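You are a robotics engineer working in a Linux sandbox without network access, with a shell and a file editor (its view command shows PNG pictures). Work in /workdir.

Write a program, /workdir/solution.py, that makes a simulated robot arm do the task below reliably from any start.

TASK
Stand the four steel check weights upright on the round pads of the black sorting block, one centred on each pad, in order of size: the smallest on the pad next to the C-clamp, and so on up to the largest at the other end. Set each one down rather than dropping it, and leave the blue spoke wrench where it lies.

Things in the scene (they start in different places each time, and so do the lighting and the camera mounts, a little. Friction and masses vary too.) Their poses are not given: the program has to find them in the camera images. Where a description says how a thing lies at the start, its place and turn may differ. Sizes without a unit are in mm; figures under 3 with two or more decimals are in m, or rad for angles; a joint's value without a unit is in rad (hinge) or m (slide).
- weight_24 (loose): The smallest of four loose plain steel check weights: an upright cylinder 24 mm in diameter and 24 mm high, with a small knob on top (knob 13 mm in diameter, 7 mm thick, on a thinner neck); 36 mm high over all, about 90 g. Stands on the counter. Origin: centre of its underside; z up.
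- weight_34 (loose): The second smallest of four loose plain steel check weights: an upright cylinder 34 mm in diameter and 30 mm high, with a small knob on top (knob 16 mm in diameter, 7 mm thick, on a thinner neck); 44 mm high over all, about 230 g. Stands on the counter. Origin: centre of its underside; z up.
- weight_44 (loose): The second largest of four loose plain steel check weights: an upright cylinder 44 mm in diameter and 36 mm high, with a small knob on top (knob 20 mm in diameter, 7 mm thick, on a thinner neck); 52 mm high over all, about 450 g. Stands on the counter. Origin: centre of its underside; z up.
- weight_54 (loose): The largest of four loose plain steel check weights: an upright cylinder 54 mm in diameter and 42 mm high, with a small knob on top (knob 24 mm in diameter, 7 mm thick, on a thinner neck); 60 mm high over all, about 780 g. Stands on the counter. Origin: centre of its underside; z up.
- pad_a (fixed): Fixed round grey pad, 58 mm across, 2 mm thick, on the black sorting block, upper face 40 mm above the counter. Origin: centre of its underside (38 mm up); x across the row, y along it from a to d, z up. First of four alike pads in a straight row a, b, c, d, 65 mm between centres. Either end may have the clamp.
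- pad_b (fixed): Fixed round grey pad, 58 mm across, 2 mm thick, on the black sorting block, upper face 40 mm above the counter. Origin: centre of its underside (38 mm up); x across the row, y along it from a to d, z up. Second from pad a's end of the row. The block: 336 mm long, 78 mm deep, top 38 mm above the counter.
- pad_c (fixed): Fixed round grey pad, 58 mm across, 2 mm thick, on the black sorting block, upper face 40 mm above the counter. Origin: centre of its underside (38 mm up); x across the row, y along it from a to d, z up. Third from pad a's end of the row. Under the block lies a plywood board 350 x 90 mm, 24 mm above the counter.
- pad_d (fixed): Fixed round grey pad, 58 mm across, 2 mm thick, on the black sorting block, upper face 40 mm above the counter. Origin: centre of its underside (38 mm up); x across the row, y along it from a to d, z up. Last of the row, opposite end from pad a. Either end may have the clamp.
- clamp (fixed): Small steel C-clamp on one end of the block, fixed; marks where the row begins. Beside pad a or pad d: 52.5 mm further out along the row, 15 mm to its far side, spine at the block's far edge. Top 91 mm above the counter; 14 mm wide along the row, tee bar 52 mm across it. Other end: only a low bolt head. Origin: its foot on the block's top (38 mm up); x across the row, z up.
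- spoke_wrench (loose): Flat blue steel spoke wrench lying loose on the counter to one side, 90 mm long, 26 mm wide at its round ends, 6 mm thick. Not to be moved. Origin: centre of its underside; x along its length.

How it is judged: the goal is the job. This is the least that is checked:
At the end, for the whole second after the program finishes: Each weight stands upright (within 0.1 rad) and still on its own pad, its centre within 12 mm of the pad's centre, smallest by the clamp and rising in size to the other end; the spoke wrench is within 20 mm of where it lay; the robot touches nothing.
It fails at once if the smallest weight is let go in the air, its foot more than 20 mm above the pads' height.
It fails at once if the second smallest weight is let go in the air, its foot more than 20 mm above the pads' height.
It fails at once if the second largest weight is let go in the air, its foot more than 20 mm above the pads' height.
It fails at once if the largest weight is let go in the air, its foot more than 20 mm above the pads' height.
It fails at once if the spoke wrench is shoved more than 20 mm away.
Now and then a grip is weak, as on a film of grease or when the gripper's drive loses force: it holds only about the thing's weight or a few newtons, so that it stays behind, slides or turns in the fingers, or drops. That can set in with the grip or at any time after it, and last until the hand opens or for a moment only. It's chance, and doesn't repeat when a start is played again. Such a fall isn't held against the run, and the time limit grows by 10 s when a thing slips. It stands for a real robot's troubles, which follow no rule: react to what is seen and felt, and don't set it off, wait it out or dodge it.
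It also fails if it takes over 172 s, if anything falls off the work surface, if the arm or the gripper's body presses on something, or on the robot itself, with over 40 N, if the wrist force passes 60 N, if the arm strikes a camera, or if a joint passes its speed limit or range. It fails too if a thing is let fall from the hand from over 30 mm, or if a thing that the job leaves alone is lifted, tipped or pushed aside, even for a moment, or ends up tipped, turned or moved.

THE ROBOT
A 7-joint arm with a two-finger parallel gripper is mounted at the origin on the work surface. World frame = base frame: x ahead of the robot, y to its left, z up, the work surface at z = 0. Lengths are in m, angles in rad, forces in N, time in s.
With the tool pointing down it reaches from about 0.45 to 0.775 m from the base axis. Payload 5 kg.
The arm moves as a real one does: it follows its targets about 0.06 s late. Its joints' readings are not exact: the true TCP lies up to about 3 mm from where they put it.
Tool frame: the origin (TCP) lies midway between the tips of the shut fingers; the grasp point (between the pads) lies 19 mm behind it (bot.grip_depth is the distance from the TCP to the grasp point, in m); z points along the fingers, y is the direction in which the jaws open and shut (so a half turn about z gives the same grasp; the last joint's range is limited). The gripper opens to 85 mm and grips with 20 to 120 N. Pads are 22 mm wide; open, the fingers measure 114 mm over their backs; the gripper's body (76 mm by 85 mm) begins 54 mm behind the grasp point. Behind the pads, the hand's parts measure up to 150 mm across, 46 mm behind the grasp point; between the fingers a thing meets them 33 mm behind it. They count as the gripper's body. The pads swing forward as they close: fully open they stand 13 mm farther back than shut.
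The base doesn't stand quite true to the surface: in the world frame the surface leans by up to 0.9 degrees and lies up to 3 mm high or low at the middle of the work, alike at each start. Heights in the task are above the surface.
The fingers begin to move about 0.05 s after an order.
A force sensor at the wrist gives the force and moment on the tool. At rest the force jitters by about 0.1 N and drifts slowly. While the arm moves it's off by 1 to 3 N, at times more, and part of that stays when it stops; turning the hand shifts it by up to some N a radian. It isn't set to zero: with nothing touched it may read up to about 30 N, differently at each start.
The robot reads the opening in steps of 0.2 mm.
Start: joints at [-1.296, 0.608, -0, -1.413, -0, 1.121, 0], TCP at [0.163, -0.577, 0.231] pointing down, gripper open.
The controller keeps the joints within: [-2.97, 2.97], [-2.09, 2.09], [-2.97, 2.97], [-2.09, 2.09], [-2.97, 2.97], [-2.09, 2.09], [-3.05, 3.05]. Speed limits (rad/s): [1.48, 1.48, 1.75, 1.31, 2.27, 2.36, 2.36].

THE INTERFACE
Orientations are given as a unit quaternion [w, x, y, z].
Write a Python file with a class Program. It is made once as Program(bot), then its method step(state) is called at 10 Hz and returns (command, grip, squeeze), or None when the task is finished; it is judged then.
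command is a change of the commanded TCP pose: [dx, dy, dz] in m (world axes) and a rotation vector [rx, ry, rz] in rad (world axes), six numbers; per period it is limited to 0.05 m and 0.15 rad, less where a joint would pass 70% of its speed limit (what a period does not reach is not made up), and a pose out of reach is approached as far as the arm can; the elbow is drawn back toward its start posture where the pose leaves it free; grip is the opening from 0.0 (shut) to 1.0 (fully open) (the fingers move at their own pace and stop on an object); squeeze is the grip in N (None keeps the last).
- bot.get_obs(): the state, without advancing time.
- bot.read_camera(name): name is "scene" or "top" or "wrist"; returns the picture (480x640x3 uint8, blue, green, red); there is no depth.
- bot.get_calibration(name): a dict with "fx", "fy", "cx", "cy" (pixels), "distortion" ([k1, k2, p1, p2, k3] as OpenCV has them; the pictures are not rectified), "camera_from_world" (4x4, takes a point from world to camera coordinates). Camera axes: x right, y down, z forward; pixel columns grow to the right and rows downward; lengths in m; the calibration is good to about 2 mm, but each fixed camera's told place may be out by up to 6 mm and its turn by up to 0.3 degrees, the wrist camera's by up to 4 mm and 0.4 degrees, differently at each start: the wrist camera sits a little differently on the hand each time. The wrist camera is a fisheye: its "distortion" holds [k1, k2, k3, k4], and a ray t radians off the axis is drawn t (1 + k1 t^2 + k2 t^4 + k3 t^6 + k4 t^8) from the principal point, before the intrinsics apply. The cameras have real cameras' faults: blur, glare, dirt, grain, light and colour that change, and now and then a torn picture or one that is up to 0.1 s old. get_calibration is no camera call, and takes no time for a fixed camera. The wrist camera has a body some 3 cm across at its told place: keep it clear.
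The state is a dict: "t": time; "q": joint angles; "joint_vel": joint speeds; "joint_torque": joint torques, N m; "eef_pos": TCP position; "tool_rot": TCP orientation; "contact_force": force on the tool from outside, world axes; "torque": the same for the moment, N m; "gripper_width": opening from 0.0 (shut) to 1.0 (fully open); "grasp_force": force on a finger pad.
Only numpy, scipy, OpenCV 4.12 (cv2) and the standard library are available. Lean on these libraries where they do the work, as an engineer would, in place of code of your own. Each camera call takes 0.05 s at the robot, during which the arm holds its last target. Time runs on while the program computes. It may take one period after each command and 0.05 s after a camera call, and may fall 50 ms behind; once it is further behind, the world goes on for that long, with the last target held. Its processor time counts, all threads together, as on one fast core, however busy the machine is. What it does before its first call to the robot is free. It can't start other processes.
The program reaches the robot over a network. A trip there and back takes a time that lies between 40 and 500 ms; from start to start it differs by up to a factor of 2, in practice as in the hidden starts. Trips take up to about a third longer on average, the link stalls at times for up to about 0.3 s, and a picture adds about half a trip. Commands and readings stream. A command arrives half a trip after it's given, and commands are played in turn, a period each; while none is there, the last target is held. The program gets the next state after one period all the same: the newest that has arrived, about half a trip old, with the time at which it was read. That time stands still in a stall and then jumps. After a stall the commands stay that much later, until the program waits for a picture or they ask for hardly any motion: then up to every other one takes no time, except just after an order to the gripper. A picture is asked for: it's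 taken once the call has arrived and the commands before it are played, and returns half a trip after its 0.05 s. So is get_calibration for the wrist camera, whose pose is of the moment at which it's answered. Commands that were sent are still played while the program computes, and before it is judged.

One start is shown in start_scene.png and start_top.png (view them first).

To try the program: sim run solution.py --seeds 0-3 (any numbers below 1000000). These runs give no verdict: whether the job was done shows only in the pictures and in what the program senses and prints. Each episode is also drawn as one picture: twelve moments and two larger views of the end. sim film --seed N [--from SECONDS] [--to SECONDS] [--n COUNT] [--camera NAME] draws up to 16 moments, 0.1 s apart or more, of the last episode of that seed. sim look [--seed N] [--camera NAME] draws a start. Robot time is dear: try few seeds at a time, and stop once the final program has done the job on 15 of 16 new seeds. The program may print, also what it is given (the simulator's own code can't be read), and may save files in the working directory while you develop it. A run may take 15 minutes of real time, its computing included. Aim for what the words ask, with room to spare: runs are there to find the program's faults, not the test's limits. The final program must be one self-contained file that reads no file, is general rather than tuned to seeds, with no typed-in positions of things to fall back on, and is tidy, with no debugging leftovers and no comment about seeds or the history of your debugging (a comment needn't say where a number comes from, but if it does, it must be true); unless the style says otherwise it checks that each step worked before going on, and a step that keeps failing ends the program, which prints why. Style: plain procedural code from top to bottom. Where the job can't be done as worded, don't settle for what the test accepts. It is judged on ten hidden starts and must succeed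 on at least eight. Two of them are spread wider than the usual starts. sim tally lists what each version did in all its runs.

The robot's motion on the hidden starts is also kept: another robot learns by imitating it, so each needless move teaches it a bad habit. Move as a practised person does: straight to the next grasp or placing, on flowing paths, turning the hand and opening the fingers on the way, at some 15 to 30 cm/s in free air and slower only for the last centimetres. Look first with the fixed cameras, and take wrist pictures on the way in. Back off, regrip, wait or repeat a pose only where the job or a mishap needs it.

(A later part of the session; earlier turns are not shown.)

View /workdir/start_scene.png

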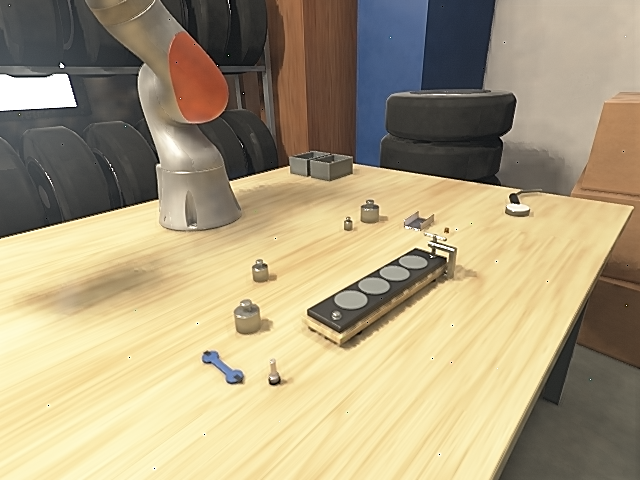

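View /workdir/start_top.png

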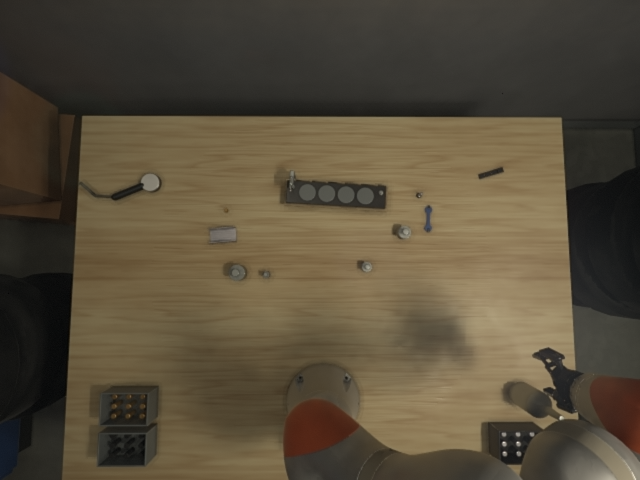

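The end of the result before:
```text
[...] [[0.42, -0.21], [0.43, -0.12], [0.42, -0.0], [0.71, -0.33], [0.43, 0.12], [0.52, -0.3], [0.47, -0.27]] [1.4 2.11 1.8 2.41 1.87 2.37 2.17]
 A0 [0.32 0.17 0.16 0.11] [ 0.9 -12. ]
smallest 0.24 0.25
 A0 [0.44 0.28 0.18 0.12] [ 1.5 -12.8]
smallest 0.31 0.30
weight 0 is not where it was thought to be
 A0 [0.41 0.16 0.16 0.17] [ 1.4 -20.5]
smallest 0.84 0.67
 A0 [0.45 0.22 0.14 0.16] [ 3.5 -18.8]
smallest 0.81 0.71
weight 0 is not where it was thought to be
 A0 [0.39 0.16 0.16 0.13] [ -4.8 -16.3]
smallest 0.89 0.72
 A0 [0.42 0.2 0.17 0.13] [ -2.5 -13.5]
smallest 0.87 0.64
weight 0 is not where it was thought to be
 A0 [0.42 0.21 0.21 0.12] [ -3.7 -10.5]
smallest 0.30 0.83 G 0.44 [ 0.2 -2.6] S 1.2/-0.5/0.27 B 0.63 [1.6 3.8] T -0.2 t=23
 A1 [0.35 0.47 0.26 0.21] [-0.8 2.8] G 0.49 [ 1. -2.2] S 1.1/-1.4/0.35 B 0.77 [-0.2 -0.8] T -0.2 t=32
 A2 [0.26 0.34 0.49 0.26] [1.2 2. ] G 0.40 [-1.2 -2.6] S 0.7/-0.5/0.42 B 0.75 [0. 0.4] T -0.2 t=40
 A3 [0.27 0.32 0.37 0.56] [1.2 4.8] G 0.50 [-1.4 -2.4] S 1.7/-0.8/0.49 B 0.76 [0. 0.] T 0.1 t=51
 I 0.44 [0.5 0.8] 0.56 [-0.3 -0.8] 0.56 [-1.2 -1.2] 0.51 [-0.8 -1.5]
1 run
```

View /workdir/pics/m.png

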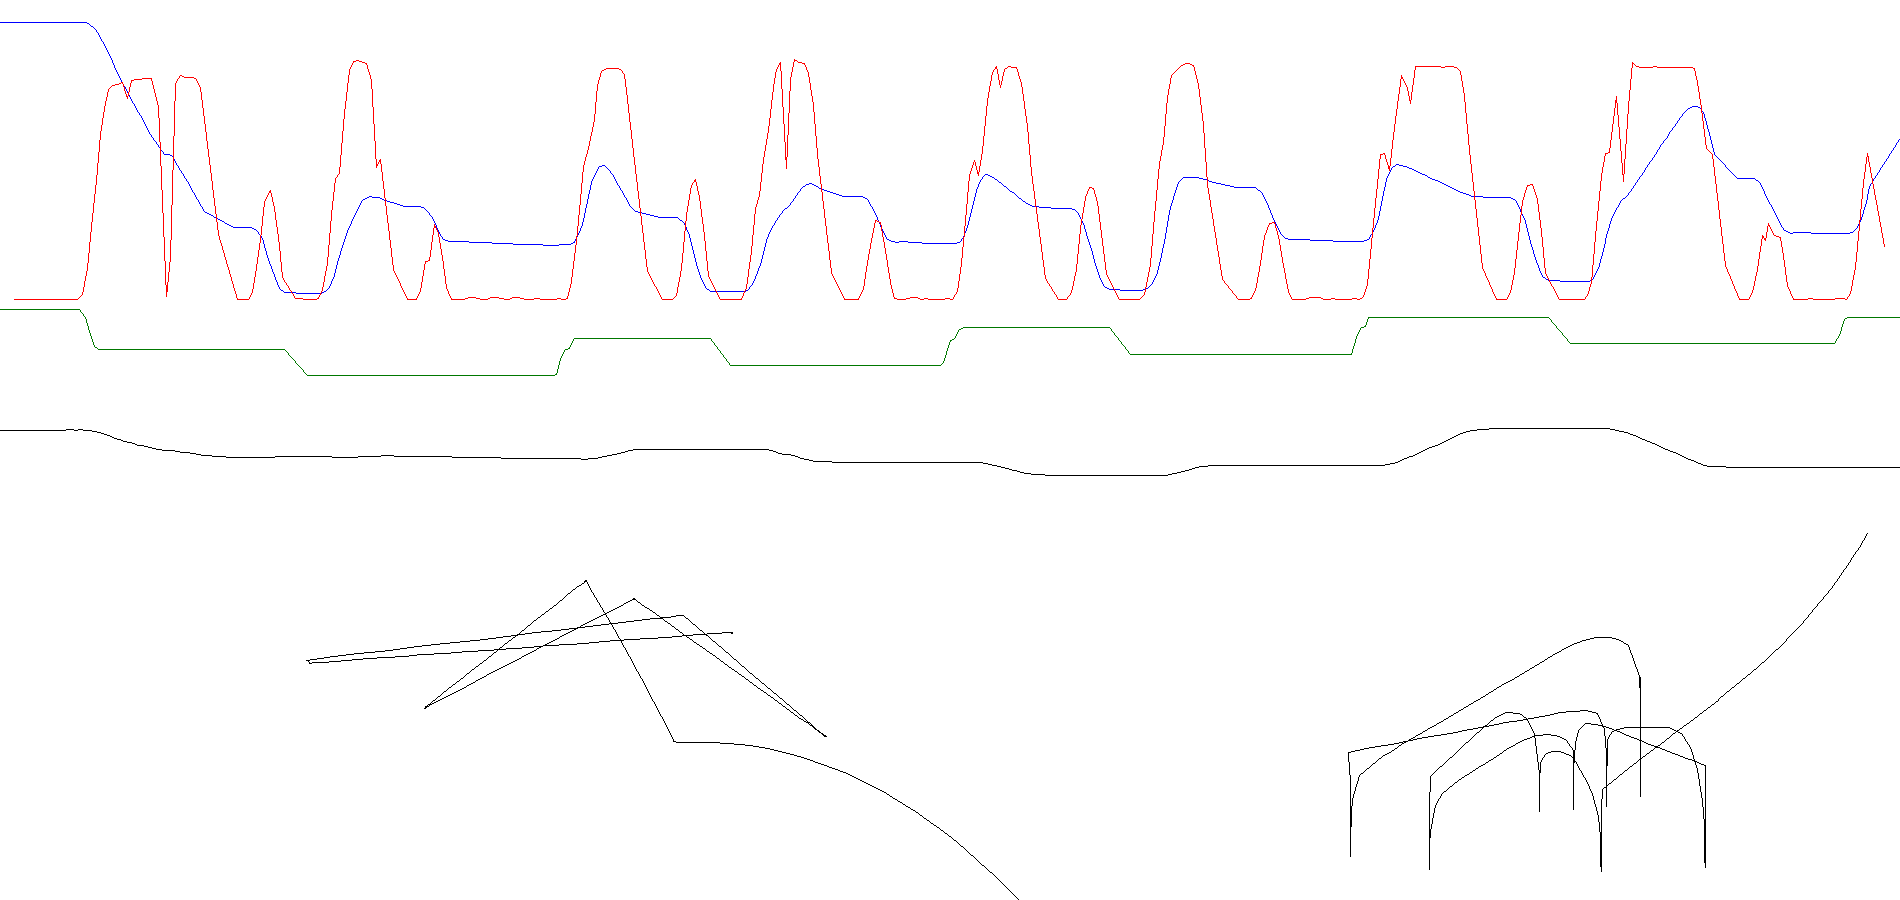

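```bash
cd /workdir; cp solution.py solution_dev.py; grep -v '# DEV' solution_dev.py > solution.py; cat solution.py; awk 'length>120' solution.py
```

```text
"""Stand four check weights on the pads of the sorting block, the smallest next to the clamp.

The fixed cameras find the block and the weights. Each weight is then measured with the wrist
camera on the way in, gripped by its body, carried over its pad, lined up with the pad in one more
wrist picture and lowered until the pad is felt. A weight that slips out is looked for, stood up if it
has toppled, and fetched again.

Functions that move the arm are generators that yield one command per period. A pose is [x, y, z, yaw,
tilt]: the tool points down, then leans by tilt about the line of its jaws, positive to the camera's side.
Weights are numbered 0 to 3 by size, pads 0 to 3 from the clamp.
"""
from types import SimpleNamespace

import cv2
import numpy as np
from scipy import ndimage, optimize, spatial
from scipy.spatial.transform import Rotation

cv2.setNumThreads(1)

# The weights.
DIAMETER = np.array([0.024, 0.034, 0.044, 0.054])
BODY_TOP = np.array([0.024, 0.030, 0.036, 0.042])
KNOB_DIAMETER = np.array([0.013, 0.016, 0.020, 0.024])
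KNOB_TOP = np.array([0.036, 0.044, 0.052, 0.060])
GRIP_HEIGHT = np.array([0.006, 0.007, 0.009, 0.015])   # TCP above the foot

# The block, in its own frame: x across the row and away from the robot, y along the row.
PAD_Y = np.array([-1.5, -0.5, 0.5, 1.5]) * 0.065
PAD_RADIUS, PAD_TOP = 0.029, 0.040
BLOCK_HALF, BLOCK_TOP = np.array([0.039, 0.168]), 0.038
BOARD_HALF = np.array([0.045, 0.175])
CLAMP_Y, CLAMP_TOP = 0.150, 0.091
CLUTTER_TOP = 0.045                                    # assumed for whatever else lies about

# The robot.
PERIOD = 0.1
FULL_OPENING = 0.085
SQUEEZE = 20.0              # a harder grip presses the weight into the counter as the pads swing
FINGER_ROOM = 0.012         # on each side of a weight
SHOULDER_HEIGHT, UPPER_ARM, FOREARM, WRIST_TO_TCP = 0.36, 0.42, 0.40, 0.30
NEAREST_TRANSIT, FARTHEST_TRANSIT = 0.44, 0.74         # from the base axis
JOINT_SPEED = 0.6 * np.array([1.48, 1.48, 1.31, 2.27, 2.36, 2.36])    # all joints but the third
JOINT_LOW = np.array([-2.0, -2.0, 0.5, -2.0, 0.25, -2.75])            # clear of limits and singular postures
JOINT_HIGH = np.array([2.0, 2.0, 2.07, 2.0, 2.0, 2.75])
MOST_TILT = np.radians(55)  # any further and the hand comes too near the counter
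TILTING_HEIGHT = 0.14
SPEED, ACCELERATION, TURN_SPEED = 0.27, 0.6, 1.3
CREEP_LEAD = 0.0008         # the arm is stiff: a target this far into the pad presses with some 20 N
CARRY_FORCE = np.array([21.7, 21.1, 21.2, 22.8])       # measured on a finger pad with each weight in the air
FORCE_PER_SLIDE = 300.0     # N/m by which that rises as a weight slides towards the fingertips

GOOD_FIT, FAIR_FIT, SURE_FIT = 0.30, 0.24, 0.45        # edge scores from which a thing counts as seen
CENTRED = 0.007
TRIES = 6
UP = np.array([0.0, 0.0, 1.0])
FLOOR = np.stack(np.mgrid[0.1:0.86:0.002, -0.66:0.66:0.002], -1)      # where things are looked for


class GiveUp(Exception):
    """A step keeps failing."""


# ---------------------------------------------------------------- geometry

def above(xy, height):
    """Points at a height above the counter, whose lean against the base was measured by touch."""
    xy = np.asarray(xy, float)
    z = -0.0023 + xy @ [0.0042, 0.001] + height
    return np.concatenate([xy, z[..., None]], -1)


def grid(*axes):
    return np.stack(np.meshgrid(*axes, indexing="ij"), -1)


def circle(count):
    angle = np.linspace(0, 2 * np.pi, count, endpoint=False)
    return np.c_[np.cos(angle), np.sin(angle)]


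def turn(angle):
    return np.array([[np.cos(angle), -np.sin(angle)], [np.sin(angle), np.cos(angle)]])


def from_block(block, xy):
    return np.asarray(xy) @ turn(block[2]).T + block[:2]


def pad_centre(cell, k):
    return from_block(cell.block, [0.0, -cell.clamp_side * PAD_Y[k]])


def support_height(cell, xy):
    """Height above the counter of what a weight at xy stands on."""
    local = (xy - cell.block[:2]) @ turn(cell.block[2])
    return np.where((np.abs(local) < BLOCK_HALF).all(-1), PAD_TOP, 0.0)


def pose_at(xy, height, yaw, tilt=0.0):
    return np.r_[above(xy, height), yaw, tilt]


def at_height(pose, z):
    return np.r_[pose[:2], z, pose[3:]]


def tool_rotation(poses):
    return Rotation.from_euler("ZY", poses[..., 3:]) * Rotation.from_euler("x", np.pi)


def tool_matrix(pose):
    matrix = np.eye(4)
    matrix[:3, :3], matrix[:3, 3] = tool_rotation(pose).as_matrix(), pose[:3]
    return matrix


def joint_angles(poses):
    """The arm's joints for an array of poses, with the elbow up and the third joint left out at zero."""
    tool = tool_rotation(poses)
    wrist = poses[:, :3] - WRIST_TO_TCP * tool.apply(UP)
    base = np.arctan2(wrist[:, 1], wrist[:, 0])
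    radius, rise = np.linalg.norm(wrist[:, :2], axis=1), wrist[:, 2] - SHOULDER_HEIGHT
    cosine = (radius ** 2 + rise ** 2 - UPPER_ARM ** 2 - FOREARM ** 2) / (2 * UPPER_ARM * FOREARM)
    elbow = np.arccos(np.clip(cosine, -1, 1))
    shoulder = np.arctan2(radius, rise) - np.arctan2(FOREARM * np.sin(elbow), UPPER_ARM + FOREARM * np.cos(elbow))
    forearm = Rotation.from_euler("ZY", np.c_[base, shoulder + elbow])
    return np.c_[base, shoulder, elbow, (forearm.inv() * tool * Rotation.from_euler("z", np.pi)).as_euler("ZYZ")]


def reachable(poses):
    joints = joint_angles(poses)
    return bool(((joints > JOINT_LOW) & (joints < JOINT_HIGH)).all())


def nearest_yaw(xy, yaw):
    """The same heading, counted as the last joint reaches it at xy."""
    bearing = np.arctan2(xy[1], xy[0])
    return bearing + (yaw - bearing + np.pi) % (2 * np.pi) - np.pi


def measured_matrix(state):
    matrix = np.eye(4)
    matrix[:3, :3] = Rotation.from_quat(state["tool_rot"], scalar_first=True).as_matrix()
    matrix[:3, 3] = state["eef_pos"]
    return matrix


# ---------------------------------------------------------------- pictures

def make_view(picture, calibration):
    """A picture as log brightness and log blueness (steel is bluer than wood), with their gradients."""
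    smooth = cv2.GaussianBlur(cv2.medianBlur(picture, 3).astype(np.float32), (0, 0), 0.7)
    blue, green, red = cv2.split(np.log(smooth + 8))
    bright, blueness = (blue + green + red) / 3, blue - (green + red) / 2
    edges = cv2.merge([cv2.Sobel(channel, cv2.CV_32F, dx, 1 - dx, scale=1 / 8)
                       for channel in (bright, 2 * blueness) for dx in (1, 0)])
    eye = np.linalg.inv(calibration["camera_from_world"])[:3, 3]
    return dict(calibration, bright=bright, blueness=blueness, edges=edges, eye=eye)


def project(view, points):
    """Pixels of a 2-D array of world points; as OpenCV's models, but fast enough for dense searches."""
    pose, k = view["camera_from_world"].astype(np.float32), view["distortion"].tolist()
    x, y, z = np.moveaxis(points.astype(np.float32) @ pose[:3, :3].T + pose[:3, 3], -1, 0)
    off_axis = np.sqrt(x * x + y * y) + 1e-9
    if len(k) == 4:
        t = np.arctan2(off_axis, z)
    else:
        t, k = off_axis / z, [k[0], k[1], k[4], 0.0]
    t2 = t * t
    scale = t * (1 + t2 * (k[0] + t2 * (k[1] + t2 * (k[2] + t2 * k[3])))) / off_axis
    return np.stack([view["fx"] * scale * x + view["cx"], view["fy"] * scale * y + view["cy"]], -1).astype(np.float32)


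def sample(image, view, points):
    return cv2.remap(image, project(view, points), None, cv2.INTER_LINEAR, borderMode=cv2.BORDER_REPLICATE)


def edge_score(view, points, tangents, shares):
    """How well each row of outline points lies on edges that run its way: 0 for chance, 1 at best."""
    pixels = project(view, points)
    way = project(view, points + 0.001 * tangents) - pixels
    tx, ty = np.moveaxis(way / (np.linalg.norm(way, axis=-1, keepdims=True) + 1e-9), -1, 0)
    bx, by, cx, cy = cv2.split(cv2.remap(view["edges"], pixels, None, cv2.INTER_LINEAR))
    across = np.hypot(bx * ty - by * tx, cx * ty - cy * tx)
    along = np.hypot(bx * tx + by * ty, cx * tx + cy * ty)
    return ((across - along) / (across + along + 0.03) * shares).sum(1) / (shares.sum(1) + 1e-9)


def weight_outline(view, k, feet, axes=UP):
    """Rims and flanks of weight k for each foot and axis: points, tangents and how visible they are."""
    feet, axes = (a[:, None].astype(np.float32) for a in np.broadcast_arrays(feet, axes))
    to_eye = view["eye"].astype(np.float32) - feet
    rise = (to_eye * axes).sum(-1, keepdims=True)
    aside = np.linalg.norm(to_eye - rise * axes, axis=-1, keepdims=True) + 1e-9
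    u = (to_eye - rise * axes) / aside
    v = np.cross(axes, u)
    radius, body = float(DIAMETER[k]) / 2, float(BODY_TOP[k])
    points, tangents, shares = [], [], []
    knob, top = float(KNOB_DIAMETER[k]) / 2, float(KNOB_TOP[k])
    for r, height, count, facing in ((radius, body, 28, 1), (radius, 0.0, 20, -1), (knob, top, 16, 1)):
        angle = np.linspace(0, 2 * np.pi, count, endpoint=False, dtype=np.float32)[:, None]
        points.append(feet + height * axes + r * (np.cos(angle) * u + np.sin(angle) * v))
        tangents.append(np.cos(angle) * v - np.sin(angle) * u)
        shares.append((facing * (rise - height) > 0) | (aside * np.cos(angle) > r))
    cos = np.minimum(radius / aside, 1)
    sin = np.sqrt(1 - cos * cos)
    heights = np.float32([*np.linspace(0.15, 0.85, 6) * body, top - 0.005, top - 0.002])[:, None]
    radii = np.float32(6 * [radius] + 2 * [knob])[:, None]
    for side in (-1, 1):
        points.append(feet + heights * axes + radii * (cos * u + side * sin * v))
        tangents.append(axes.repeat(8, 1))
        shares.append((sin * aside / np.linalg.norm(to_eye, axis=-1, keepdims=True)).repeat(8, 1))
    return np.concatenate(points, 1), np.concatenate(tangents, 1), np.concatenate(shares, 1)[..., 0]


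def weight_score(view, k, feet, axes=UP):
    return edge_score(view, *weight_outline(view, k, feet, axes))


def search(score, centre, span, step, rounds=3):
    """Coarse-to-fine grid search; returns the best parameters and their score."""
    centre, span, step = (np.array(a, float) for a in np.broadcast_arrays(centre, span, step))
    for _ in range(rounds):
        counts = np.round(span / step)
        trials = centre + step * grid(*[np.arange(-n, n + 1) for n in counts]).reshape(-1, len(centre))
        scores = np.concatenate([score(part) for part in np.array_split(trials, len(trials) // 1000 + 1)])
        centre, span, step = trials[scores.argmax()], step * (counts > 0), step / 2.5
    return centre, scores.max()


def vacant(cell, k, xy):
    """Where weight k could be, given the other weights and the clamp."""
    taken = np.vstack([np.delete(cell.places, k, 0), from_block(cell.block, [0.025, cell.clamp_side * CLAMP_Y])])
    radii = np.r_[np.delete(DIAMETER, k) / 2 + 0.005, 0.03]
    return (np.linalg.norm(xy[:, None] - taken, axis=-1) > radii).all(1)


def standing_score(cell, view, k, xy):
    return weight_score(view, k, above(xy, support_height(cell, xy)))


def fit_standing(cell, view, k, xy, span, step=0.002, rounds=3):
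    """Place and score of weight k standing within span of xy."""
    return search(lambda trials: standing_score(cell, view, k, trials), xy, span, step, rounds)


def is_smallest_weight(view, xy):
    """Tell it from other small things: its top is steel grey, not blue, right out to its rim."""
    radii = DIAMETER[0] / 2 + np.array([-0.0085, -0.003, 0.005])
    middle, rim, outside = sample(view["blueness"], view, above(xy + radii[:, None, None] * circle(24), BODY_TOP[0]))
    contrast = np.median(middle) - np.median(outside)
    return contrast < 0.58 and np.percentile(rim - outside, 30) > 0.52 * contrast


def fit_lying(cell, view, k, xy):
    """Weight k lying on the counter near xy, as [x, y of its body's middle, heading of its knob], or None."""
    radius, body, half = DIAMETER[k] / 2, BODY_TOP[k], round((KNOB_TOP[k] - BODY_TOP[k] / 2 + 0.008) / 0.001)
    floor = xy + grid(*[np.arange(-80 - half, 81 + half) * 0.001] * 2)
    plan = sample(view["blueness"], view, above(floor, radius))
    places = floor[half:-half, half:-half].reshape(-1, 2)
    allowed = vacant(cell, k, places) & ~on_board(cell.block, places)
    allowed &= spatial.cKDTree(cell.clutter).query(places, distance_upper_bound=0.01)[0] > 0.008
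    window = grid(*[np.arange(-half, half + 1) * 0.001] * 2)

    def match(shape):
        near = cv2.dilate(shape.astype(np.uint8), cv2.getStructuringElement(cv2.MORPH_ELLIPSE, (13, 13)))
        template = cv2.GaussianBlur(shape.astype(np.float32), (0, 0), 1.2)
        scores = cv2.matchTemplate(plan, template, cv2.TM_CCOEFF_NORMED, mask=near.astype(np.float32))
        scores = np.nan_to_num(scores.ravel(), posinf=0.0) * allowed
        return scores.max(), *places[scores.argmax()]

    options = []
    for heading in np.radians(np.arange(0, 360, 10)):
        along, across = np.moveaxis(window @ turn(heading), -1, 0)
        knob = (np.abs(along - KNOB_TOP[k] + body / 2 + 0.0035) < 0.0035) & (np.abs(across) < KNOB_DIAMETER[k] / 2)
        neck = (along > 0) & (along < KNOB_TOP[k] - body / 2) & (np.abs(across) < KNOB_DIAMETER[k] / 4)
        ridge = (np.abs(along) < body / 2) & (np.abs(across) < 0.75 * radius)     # the flanks mirror the wood
        options.append((*match(ridge | knob | neck), heading))
    fit, *lie = max(options)
    standing = match(np.linalg.norm(window, axis=-1) < 1.08 * radius)[0]
    return np.array(lie) if fit > max(0.78, standing) else None


def fit_block(cell, view, k, foot):
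    """The block's pose from the rims and edges round pad k that the weight held at foot leaves in sight."""
    ring = circle(40)
    parts = [(PAD_RADIUS * ring + [0, y], ring @ turn(np.pi / 2), PAD_TOP) for y in PAD_Y]
    for side in (-1, 1):
        parts.append((np.linspace([side, -1], [side, 1], 30) * BLOCK_HALF, np.tile([0, 1], (30, 1)), BLOCK_TOP))
        parts.append((np.linspace([-1, side], [1, side], 8) * BLOCK_HALF, np.tile([1, 0], (8, 1)), BLOCK_TOP))
    points = np.vstack([above(from_block(cell.block, xy), height) for xy, _, height in parts])
    tangents = np.vstack([np.c_[way @ turn(cell.block[2]).T, np.zeros(len(way))] for _, way, _ in parts])
    at_foot_level = view["eye"] + (points - view["eye"]) * (foot[2] - view["eye"][2]) / (points[:, 2:] - view["eye"][2])
    ahead = (at_foot_level - foot)[:, :2] @ turn(cell.pose[3])[:, 0]
    keep = (ahead > DIAMETER[k] / 2) & (np.linalg.norm(points[:, :2] - pad_centre(cell, k), axis=1) < 0.11)

    def score(shifts):
        moved = points[keep] + np.c_[shifts, np.zeros(len(shifts))][:, None]
        return edge_score(view, moved, tangents[keep], np.ones(moved.shape[:2]))

    shift, fit = search(score, [0, 0], 0.018, 0.0015)
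    return cell.block + np.r_[shift, 0], fit


# ---------------------------------------------------------------- survey with the fixed cameras

def pad_pattern(xy):
    distance = np.hypot(xy[..., :1], xy[..., 1:] - PAD_Y).min(-1)
    return np.clip((PAD_RADIUS - distance) / 0.004 + 0.5, 0, 1)


def find_block(top):
    """Pose [x, y, angle] of the row of four pale pads on black, and its correlation with the picture."""
< truncated lines 316-563 >
...n False
    return True


def wrist_view(cell, settle=1):
    """Take a wrist picture once the arm has come to rest, first making up any way that it fell short."""
    for _ in range(3):
        yield from hold(cell, settle)
        picture = cell.bot.read_camera("wrist")
        cell.state = cell.bot.get_obs()
        error = difference(measured_matrix(cell.state), cell.target)
        if np.linalg.norm(error[:3]) < 0.002 and np.linalg.norm(error[3:]) < 0.01:
            break
        if np.abs(cell.state["joint_vel"]).max() < 0.01:
            cell.target, settle = measured_matrix(cell.state), 4
    pose = cell.camera_from_tool @ np.linalg.inv(cell.target)
    return make_view(picture, dict(cell.wrist_calibration, camera_from_world=pose))


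def gap(cell):
    return cell.state["gripper_width"] * FULL_OPENING


def push(cell):
    return cell.state["contact_force"][2]


# ---------------------------------------------------------------- moving one weight

def approach(cell, k):
    """Go over weight k with the fingers ready and measure it. Returns whether it is there."""
    xy, yaw, spot = cell.places[k].copy(), grasp_yaw(cell, k), cell.spot_of[k]
    cell.opening = DIAMETER[k] + 2 * FINGER_ROOM
    for aside, enough in (([0.0, 0.0], GOOD_FIT), ([-0.025, 0.02], FAIR_FIT)):  # the second gets round dirt or glare
        height = support_height(cell, xy) + KNOB_TOP[k] + 0.025
        yield from move(cell, route(cell, pose_at(xy + turn(yaw) @ aside, height, yaw)))
        view = yield from wrist_view(cell)
        found, fits = zip(*[fit_standing(cell, view, size, xy, 0.02) for size in range(4)])
        if fits[k] > max(enough, max(fits) - 0.04) and (k > 0 or spot < 0 or is_smallest_weight(view, found[k])):
            if k == 0 and spot >= 0:
                shift_survey(cell, found[k] - xy)
            cell.places[k] = found[k]
            return True
    if spot >= 0 and np.argmax(fits) > k and max(fits) > GOOD_FIT:
        cell.votes[np.argmax(fits), spot] += 1
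    return False


def close_fingers(cell, k):
    """Grip weight k, anew if the grip feels weak. Returns a view of it in the fingers, or None."""
    for _ in range(3):
        cell.opening = 0.0
        view = yield from wrist_view(cell, settle=3)    # taken while waiting for word of the grip
        for _ in range(10):
            yield from hold(cell, 1)
            if cell.state["grasp_force"] > 0.5 or gap(cell) < DIAMETER[k] - 0.004:
                break
        if abs(gap(cell) - DIAMETER[k]) > 0.004:
            return None
        if cell.state["grasp_force"] > 0.85 * SQUEEZE:
            return view
        print(f"the grip on weight {k} is weak; gripping again")
        cell.opening = DIAMETER[k] + 2 * FINGER_ROOM
        yield from hold(cell, 3)
    return None


def grasp(cell, k):
    """Go down and grip weight k. Returns its foot in the tool frame as the wrist camera sees it, or None."""
    xy, yaw, free = cell.places[k], cell.pose[3], push(cell)
    base = support_height(cell, xy)
    waypoints = [pose_at(xy, base + height, yaw) for height in (KNOB_TOP[k] + 0.008, GRIP_HEIGHT[k])]
    if not (yield from move(cell, waypoints, 0.14, 0.006, alarm=lambda: push(cell) - free > 15)):
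        return None
    view = yield from close_fingers(cell, k)
    if view is None:
        return None
    offset, fit = search(lambda trials: weight_score(view, k, above(xy + trials @ turn(yaw).T, base)),
                         [0, 0], [0.002, 0.006], 0.001)
    return np.array([offset[0], -offset[1], GRIP_HEIGHT[k]])


def lost(cell, k):
    """Whether the fingers have shut on nothing; while they feel weight k, note where it is."""
    if cell.state["grasp_force"] > 0.5 and gap(cell) > KNOB_DIAMETER[k] - 0.006:
        cell.places[k] = cell.state["eef_pos"][:2]
    return gap(cell) < KNOB_DIAMETER[k] - 0.006


def carry(cell, k):
    """Carry weight k over its pad. Returns False if it is lost on the way."""
    goal = pose_at(pad_centre(cell, k), PAD_TOP + KNOB_TOP[k] + 0.002, placing_yaw(cell))
    return (yield from move(cell, route(cell, goal, k), alarm=lambda: lost(cell, k)))


def measure_slide(cell, view, k, foot):
    """How far weight k may have slid down from foot in the fingers, going by what is seen and what is felt."""
    if gap(cell) < DIAMETER[k] - 0.005:
        return KNOB_TOP[k] - GRIP_HEIGHT[k]             # it hangs by its knob
    most = BODY_TOP[k] - GRIP_HEIGHT[k]
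    (seen,), fit = search(lambda slides: weight_score(view, k, foot - slides * UP), [most / 2], most / 2, 0.001)
    felt = (cell.state["grasp_force"] - CARRY_FORCE[k]) / FORCE_PER_SLIDE
    if fit < FAIR_FIT / 2:
        return most
    return np.clip(max(1.15 * seen - 0.0005, min(felt, seen + 0.005)), 0.0, most)


def lower(cell, k, held):
    """Line weight k up with its pad and bring it to just above it, looking again if it slides meanwhile.

    Returns the TCP height at which it would touch had it not slid, and the push on the hand in the air;
    or None if it is gone.
    """
    result = None
    for tries_left in (2, 1, 0):
        view = yield from wrist_view(cell)
        squeeze = cell.state["grasp_force"]
        if lost(cell, k) or squeeze < 0.5 and not tries_left:
            return None
        if squeeze < 0.5:
            continue
        foot = cell.pose[:3] + tool_rotation(cell.pose).apply(held)
        slide = measure_slide(cell, view, k, foot)
        block, fit = fit_block(cell, view, k, foot)
        if fit > GOOD_FIT:
            cell.block = block
        level = cell.pose + np.r_[above(pad_centre(cell, k), PAD_TOP) - foot, 0, 0]
        goal = at_height(level, min(level[2] + slide + 0.0012, cell.pose[2]))
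        result = level[2], push(cell) if result is None else result[1]
        if push(cell) - result[1] > 6:
            break
        if (yield from move(cell, [at_height(goal, (goal[2] + cell.pose[2]) / 2), goal], 0.1, 0.004,
                            alarm=lambda: tries_left and abs(cell.state["grasp_force"] - squeeze) > 0.7)):
            break
    return result


def set_down(cell, k, lowest, free):
    """Creep down, no further than lowest, until weight k is felt to land, then let go. Returns whether it was."""
    start, resting = cell.pose[2], free + 4
    while not lost(cell, k):
        height = cell.state["eef_pos"][2]
        touching = push(cell) > resting + 2
        if touching or height < lowest:
            cell.opening = DIAMETER[k] + 2 * FINGER_ROOM
            yield from command(cell, at_height(cell.pose, min(height, start + 0.003)))
            yield from hold(cell, 2)
            return touching
        if height < start + 0.0003:
            resting = min(resting, push(cell))
        target = np.clip(height - CREEP_LEAD, cell.pose[2] - 0.0003, cell.pose[2])
        yield from command(cell, at_height(cell.pose, target))
    return False


def transfer(cell, k):
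    """From above weight k to its standing on its pad. Returns whether every step worked."""
    held = yield from grasp(cell, k)
    if held is None:
        return False
    if cell.spot_of[k] >= 0:
        cell.votes[:, cell.spot_of[k]] -= 10
        cell.spot_of[k] = -1
    if not (yield from carry(cell, k)):
        return False
    lowered = yield from lower(cell, k, held)
    if lowered is None:
        return False
    level, free = lowered
    return (yield from set_down(cell, k, level - 0.0025, free))


# ---------------------------------------------------------------- after a fall

def within_reach(xy):
    return xy * np.clip(np.linalg.norm(xy), NEAREST_TRANSIT, FARTHEST_TRANSIT) / np.linalg.norm(xy)


def upright_over(pose):
    return np.r_[within_reach(pose[:2]), TILTING_HEIGHT, pose[3], 0.0]


def lying_grasp(cell, k, lie):
    """The pose in which to take lying weight k, leaning over its knob as far as reach and room allow."""
    xy = lie[:2] + 0.15 * BODY_TOP[k] * turn(lie[2])[:, 0]
    height, points = support_height(cell, lie[:2]) + DIAMETER[k] / 2, obstacles(cell, k)
    for lean in np.radians([35, 25, 15, 8, 1]):
        for side in (-1, 1):
            pose = pose_at(xy, height, nearest_yaw(xy, lie[2] + np.pi * (side < 0)), side * lean)
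            pose[:3] += 0.4 * (DIAMETER[k] - 0.02) * tool_rotation(pose).apply(UP)
            way = np.linspace(upright_over(pose), at_height(pose, TILTING_HEIGHT), 6)
            if reachable(np.vstack([way, pose])) and room(cell, k, pose, points) > 0.003:
                return pose
    raise GiveUp(f"weight {k} lies where the hand cannot take it")


def righting_pose(cell, k, start):
    """The nearest pose, at the counter's level, with room to stand weight k up by leaning the other way."""
    points, tilt = obstacles(cell, k), -np.sign(start[4]) * MOST_TILT
    spots = start[:2] + grid(*[np.arange(-0.24, 0.25, 0.04)] * 2).reshape(-1, 2)
    spots = spots[(np.abs(np.linalg.norm(spots, axis=1) - 0.56) < 0.09) & (spots[:, 0] > 0.3)]
    spots = spots[spatial.cKDTree(points[:, :2]).query(spots)[0] > DIAMETER[k] / 2 + 0.045]
    poses = [pose_at(xy, 0.0, nearest_yaw(xy, start[3] + change), tilt)
             for xy in spots for change in np.radians(np.arange(0, 360, 30))]
    for pose in sorted(poses, key=lambda pose: np.linalg.norm((pose - start) * [1, 1, 0, 0.1, 0])):
        way = np.linspace(at_height(start, TILTING_HEIGHT), at_height(pose, TILTING_HEIGHT), 20)
        if reachable(np.vstack([way, pose])) and room(cell, k, pose, points) > 0.015:
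            return pose
    raise GiveUp(f"there is no room to stand weight {k} up")


def stand_up(cell, k, lie):
    """Take lying weight k across its body, turn it on end and set it on the counter."""
    take = lying_grasp(cell, k, lie)
    put = righting_pose(cell, k, take)
    axis = np.r_[turn(lie[2])[:, 0], 0.0]
    foot = above(lie[:2], support_height(cell, lie[:2]) + DIAMETER[k] / 2) - BODY_TOP[k] / 2 * axis
    foot, axis = (tool_rotation(put) * tool_rotation(take).inv()).apply([foot - take[:3], axis])
    rim = DIAMETER[k] / 2 * np.linalg.norm(axis[:2]) - foot[2]
    put[2] += max(rim, 0.012 * np.sin(MOST_TILT)) + 0.006
    yield from move(cell, [at_height(cell.pose, TILTING_HEIGHT), upright_over(take),
                           at_height(take, TILTING_HEIGHT), take], 0.15, 0.012)
    if (yield from close_fingers(cell, k)) is not None:
        over = [at_height(take, TILTING_HEIGHT), at_height(put, TILTING_HEIGHT), put]
        if (yield from move(cell, over, 0.18, alarm=lambda: lost(cell, k))):
            yield from wrist_view(cell)
            yield from set_down(cell, k, put[2] - 0.014, push(cell))
    cell.opening = DIAMETER[k] + 2 * FINGER_ROOM
    yield from hold(cell, 1)
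    yield from move(cell, [at_height(cell.pose, TILTING_HEIGHT), upright_over(cell.pose)])


def look_for(cell, k):
    """Find weight k again and see that it stands. Returns whether that is in the middle of its pad."""
    cell.opening = DIAMETER[k] + 2 * FINGER_ROOM
    misses = 0
    for _ in range(2 * TRIES):
        xy = cell.places[k].copy()
        bearing = np.arctan2(xy[1], xy[0])
        yaw = np.clip(cell.pose[3], bearing + JOINT_LOW[-1], bearing + JOINT_HIGH[-1])
        spot = xy - turn(yaw) @ np.linalg.inv(cell.camera_from_tool)[:2, 3]      # the camera straight over it
        yield from move(cell, route(cell, pose_at(within_reach(spot), support_height(cell, xy) + 0.085, yaw)))
        view = yield from wrist_view(cell)
        place, fit = search(lambda p: standing_score(cell, view, k, p) * vacant(cell, k, p), xy, 0.08, 0.002)
        lie = fit_lying(cell, view, k, xy) if fit < SURE_FIT else None
        if lie is not None or fit > GOOD_FIT:
            cell.places[k] = place if lie is None else lie[:2]
            if np.linalg.norm(cell.places[k] - xy) > 0.04:      # seen at a slant, lying and standing look alike
                continue
            if lie is None:
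                return np.linalg.norm(place - pad_centre(cell, k)) < CENTRED
            print(f"weight {k} has toppled; standing it up")
            yield from stand_up(cell, k, lie)
            continue
        misses += 1
        if misses == 3:
            break
        yield from move(cell, route(cell, cell.home))   # out of the top camera's way
        newcomer = find_newcomer(cell)
        if newcomer is not None:
            cell.places[k] = newcomer
    raise GiveUp(f"weight {k} cannot be found or stood up")


# ---------------------------------------------------------------- the job

def place_weight(cell, k):
    for _ in range(TRIES):
        if (yield from approach(cell, k)):
            if (yield from transfer(cell, k)):
                return
            print(f"weight {k} was not held, or not felt on its pad")
        else:
            print(f"weight {k} is not where it was thought to be")
        if cell.spot_of[k] >= 0:                        # never yet held: the spot may be something else
            cell.votes[k, cell.spot_of[k]] -= 0.7
            assign_spots(cell, k)
        elif (yield from look_for(cell, k)):
            return
    raise GiveUp(f"weight {k} could not be placed in {TRIES} tries")


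def inspect(cell):
    """Lift clear and return the weights that are not seen standing in the middle of their pads."""
    yield from move(cell, route(cell, pose_at(pad_centre(cell, 3), PAD_TOP + KNOB_TOP[3] + 0.035, placing_yaw(cell))))
    view = yield from wrist_view(cell)
    doubtful = []
    for k in range(4):
        xy, fit = fit_standing(cell, view, k, pad_centre(cell, k), 0.016)
        if fit < FAIR_FIT or np.linalg.norm(xy - pad_centre(cell, k)) > CENTRED:
            doubtful.append(k)
    return doubtful


def job(bot, state):
    tool = measured_matrix(state)
    calibration = bot.get_calibration("wrist")
    home = np.r_[tool[:3, 3], np.arctan2(tool[1, 0], tool[0, 0]), 0.0]
    cell = SimpleNamespace(bot=bot, state=state, home=home, pose=home.copy(), target=tool, opening=FULL_OPENING,
                           wrist_calibration=calibration, camera_from_tool=calibration["camera_from_world"] @ tool,
                           places=np.zeros((4, 2)), spot_of=np.zeros(4, int))
    try:
        survey(cell)
        for k in range(4):
            yield from place_weight(cell, k)
        for _ in range(3):
            redone = False
            for k in (yield from inspect(cell)):
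                if not (yield from look_for(cell, k)):
                    yield from place_weight(cell, k)
                    redone = True
            if not redone:
                return
        raise GiveUp("the weights do not stay centred on their pads")
    except GiveUp as reason:
        print("stopped:", reason)


class Program:
    def __init__(self, bot):
        self.bot, self.steps = bot, None

    def step(self, state):
        try:
            if self.steps is None:
                self.steps = job(self.bot, state)
                return next(self.steps)
            return self.steps.send(state)
        except StopIteration:
            return None
```

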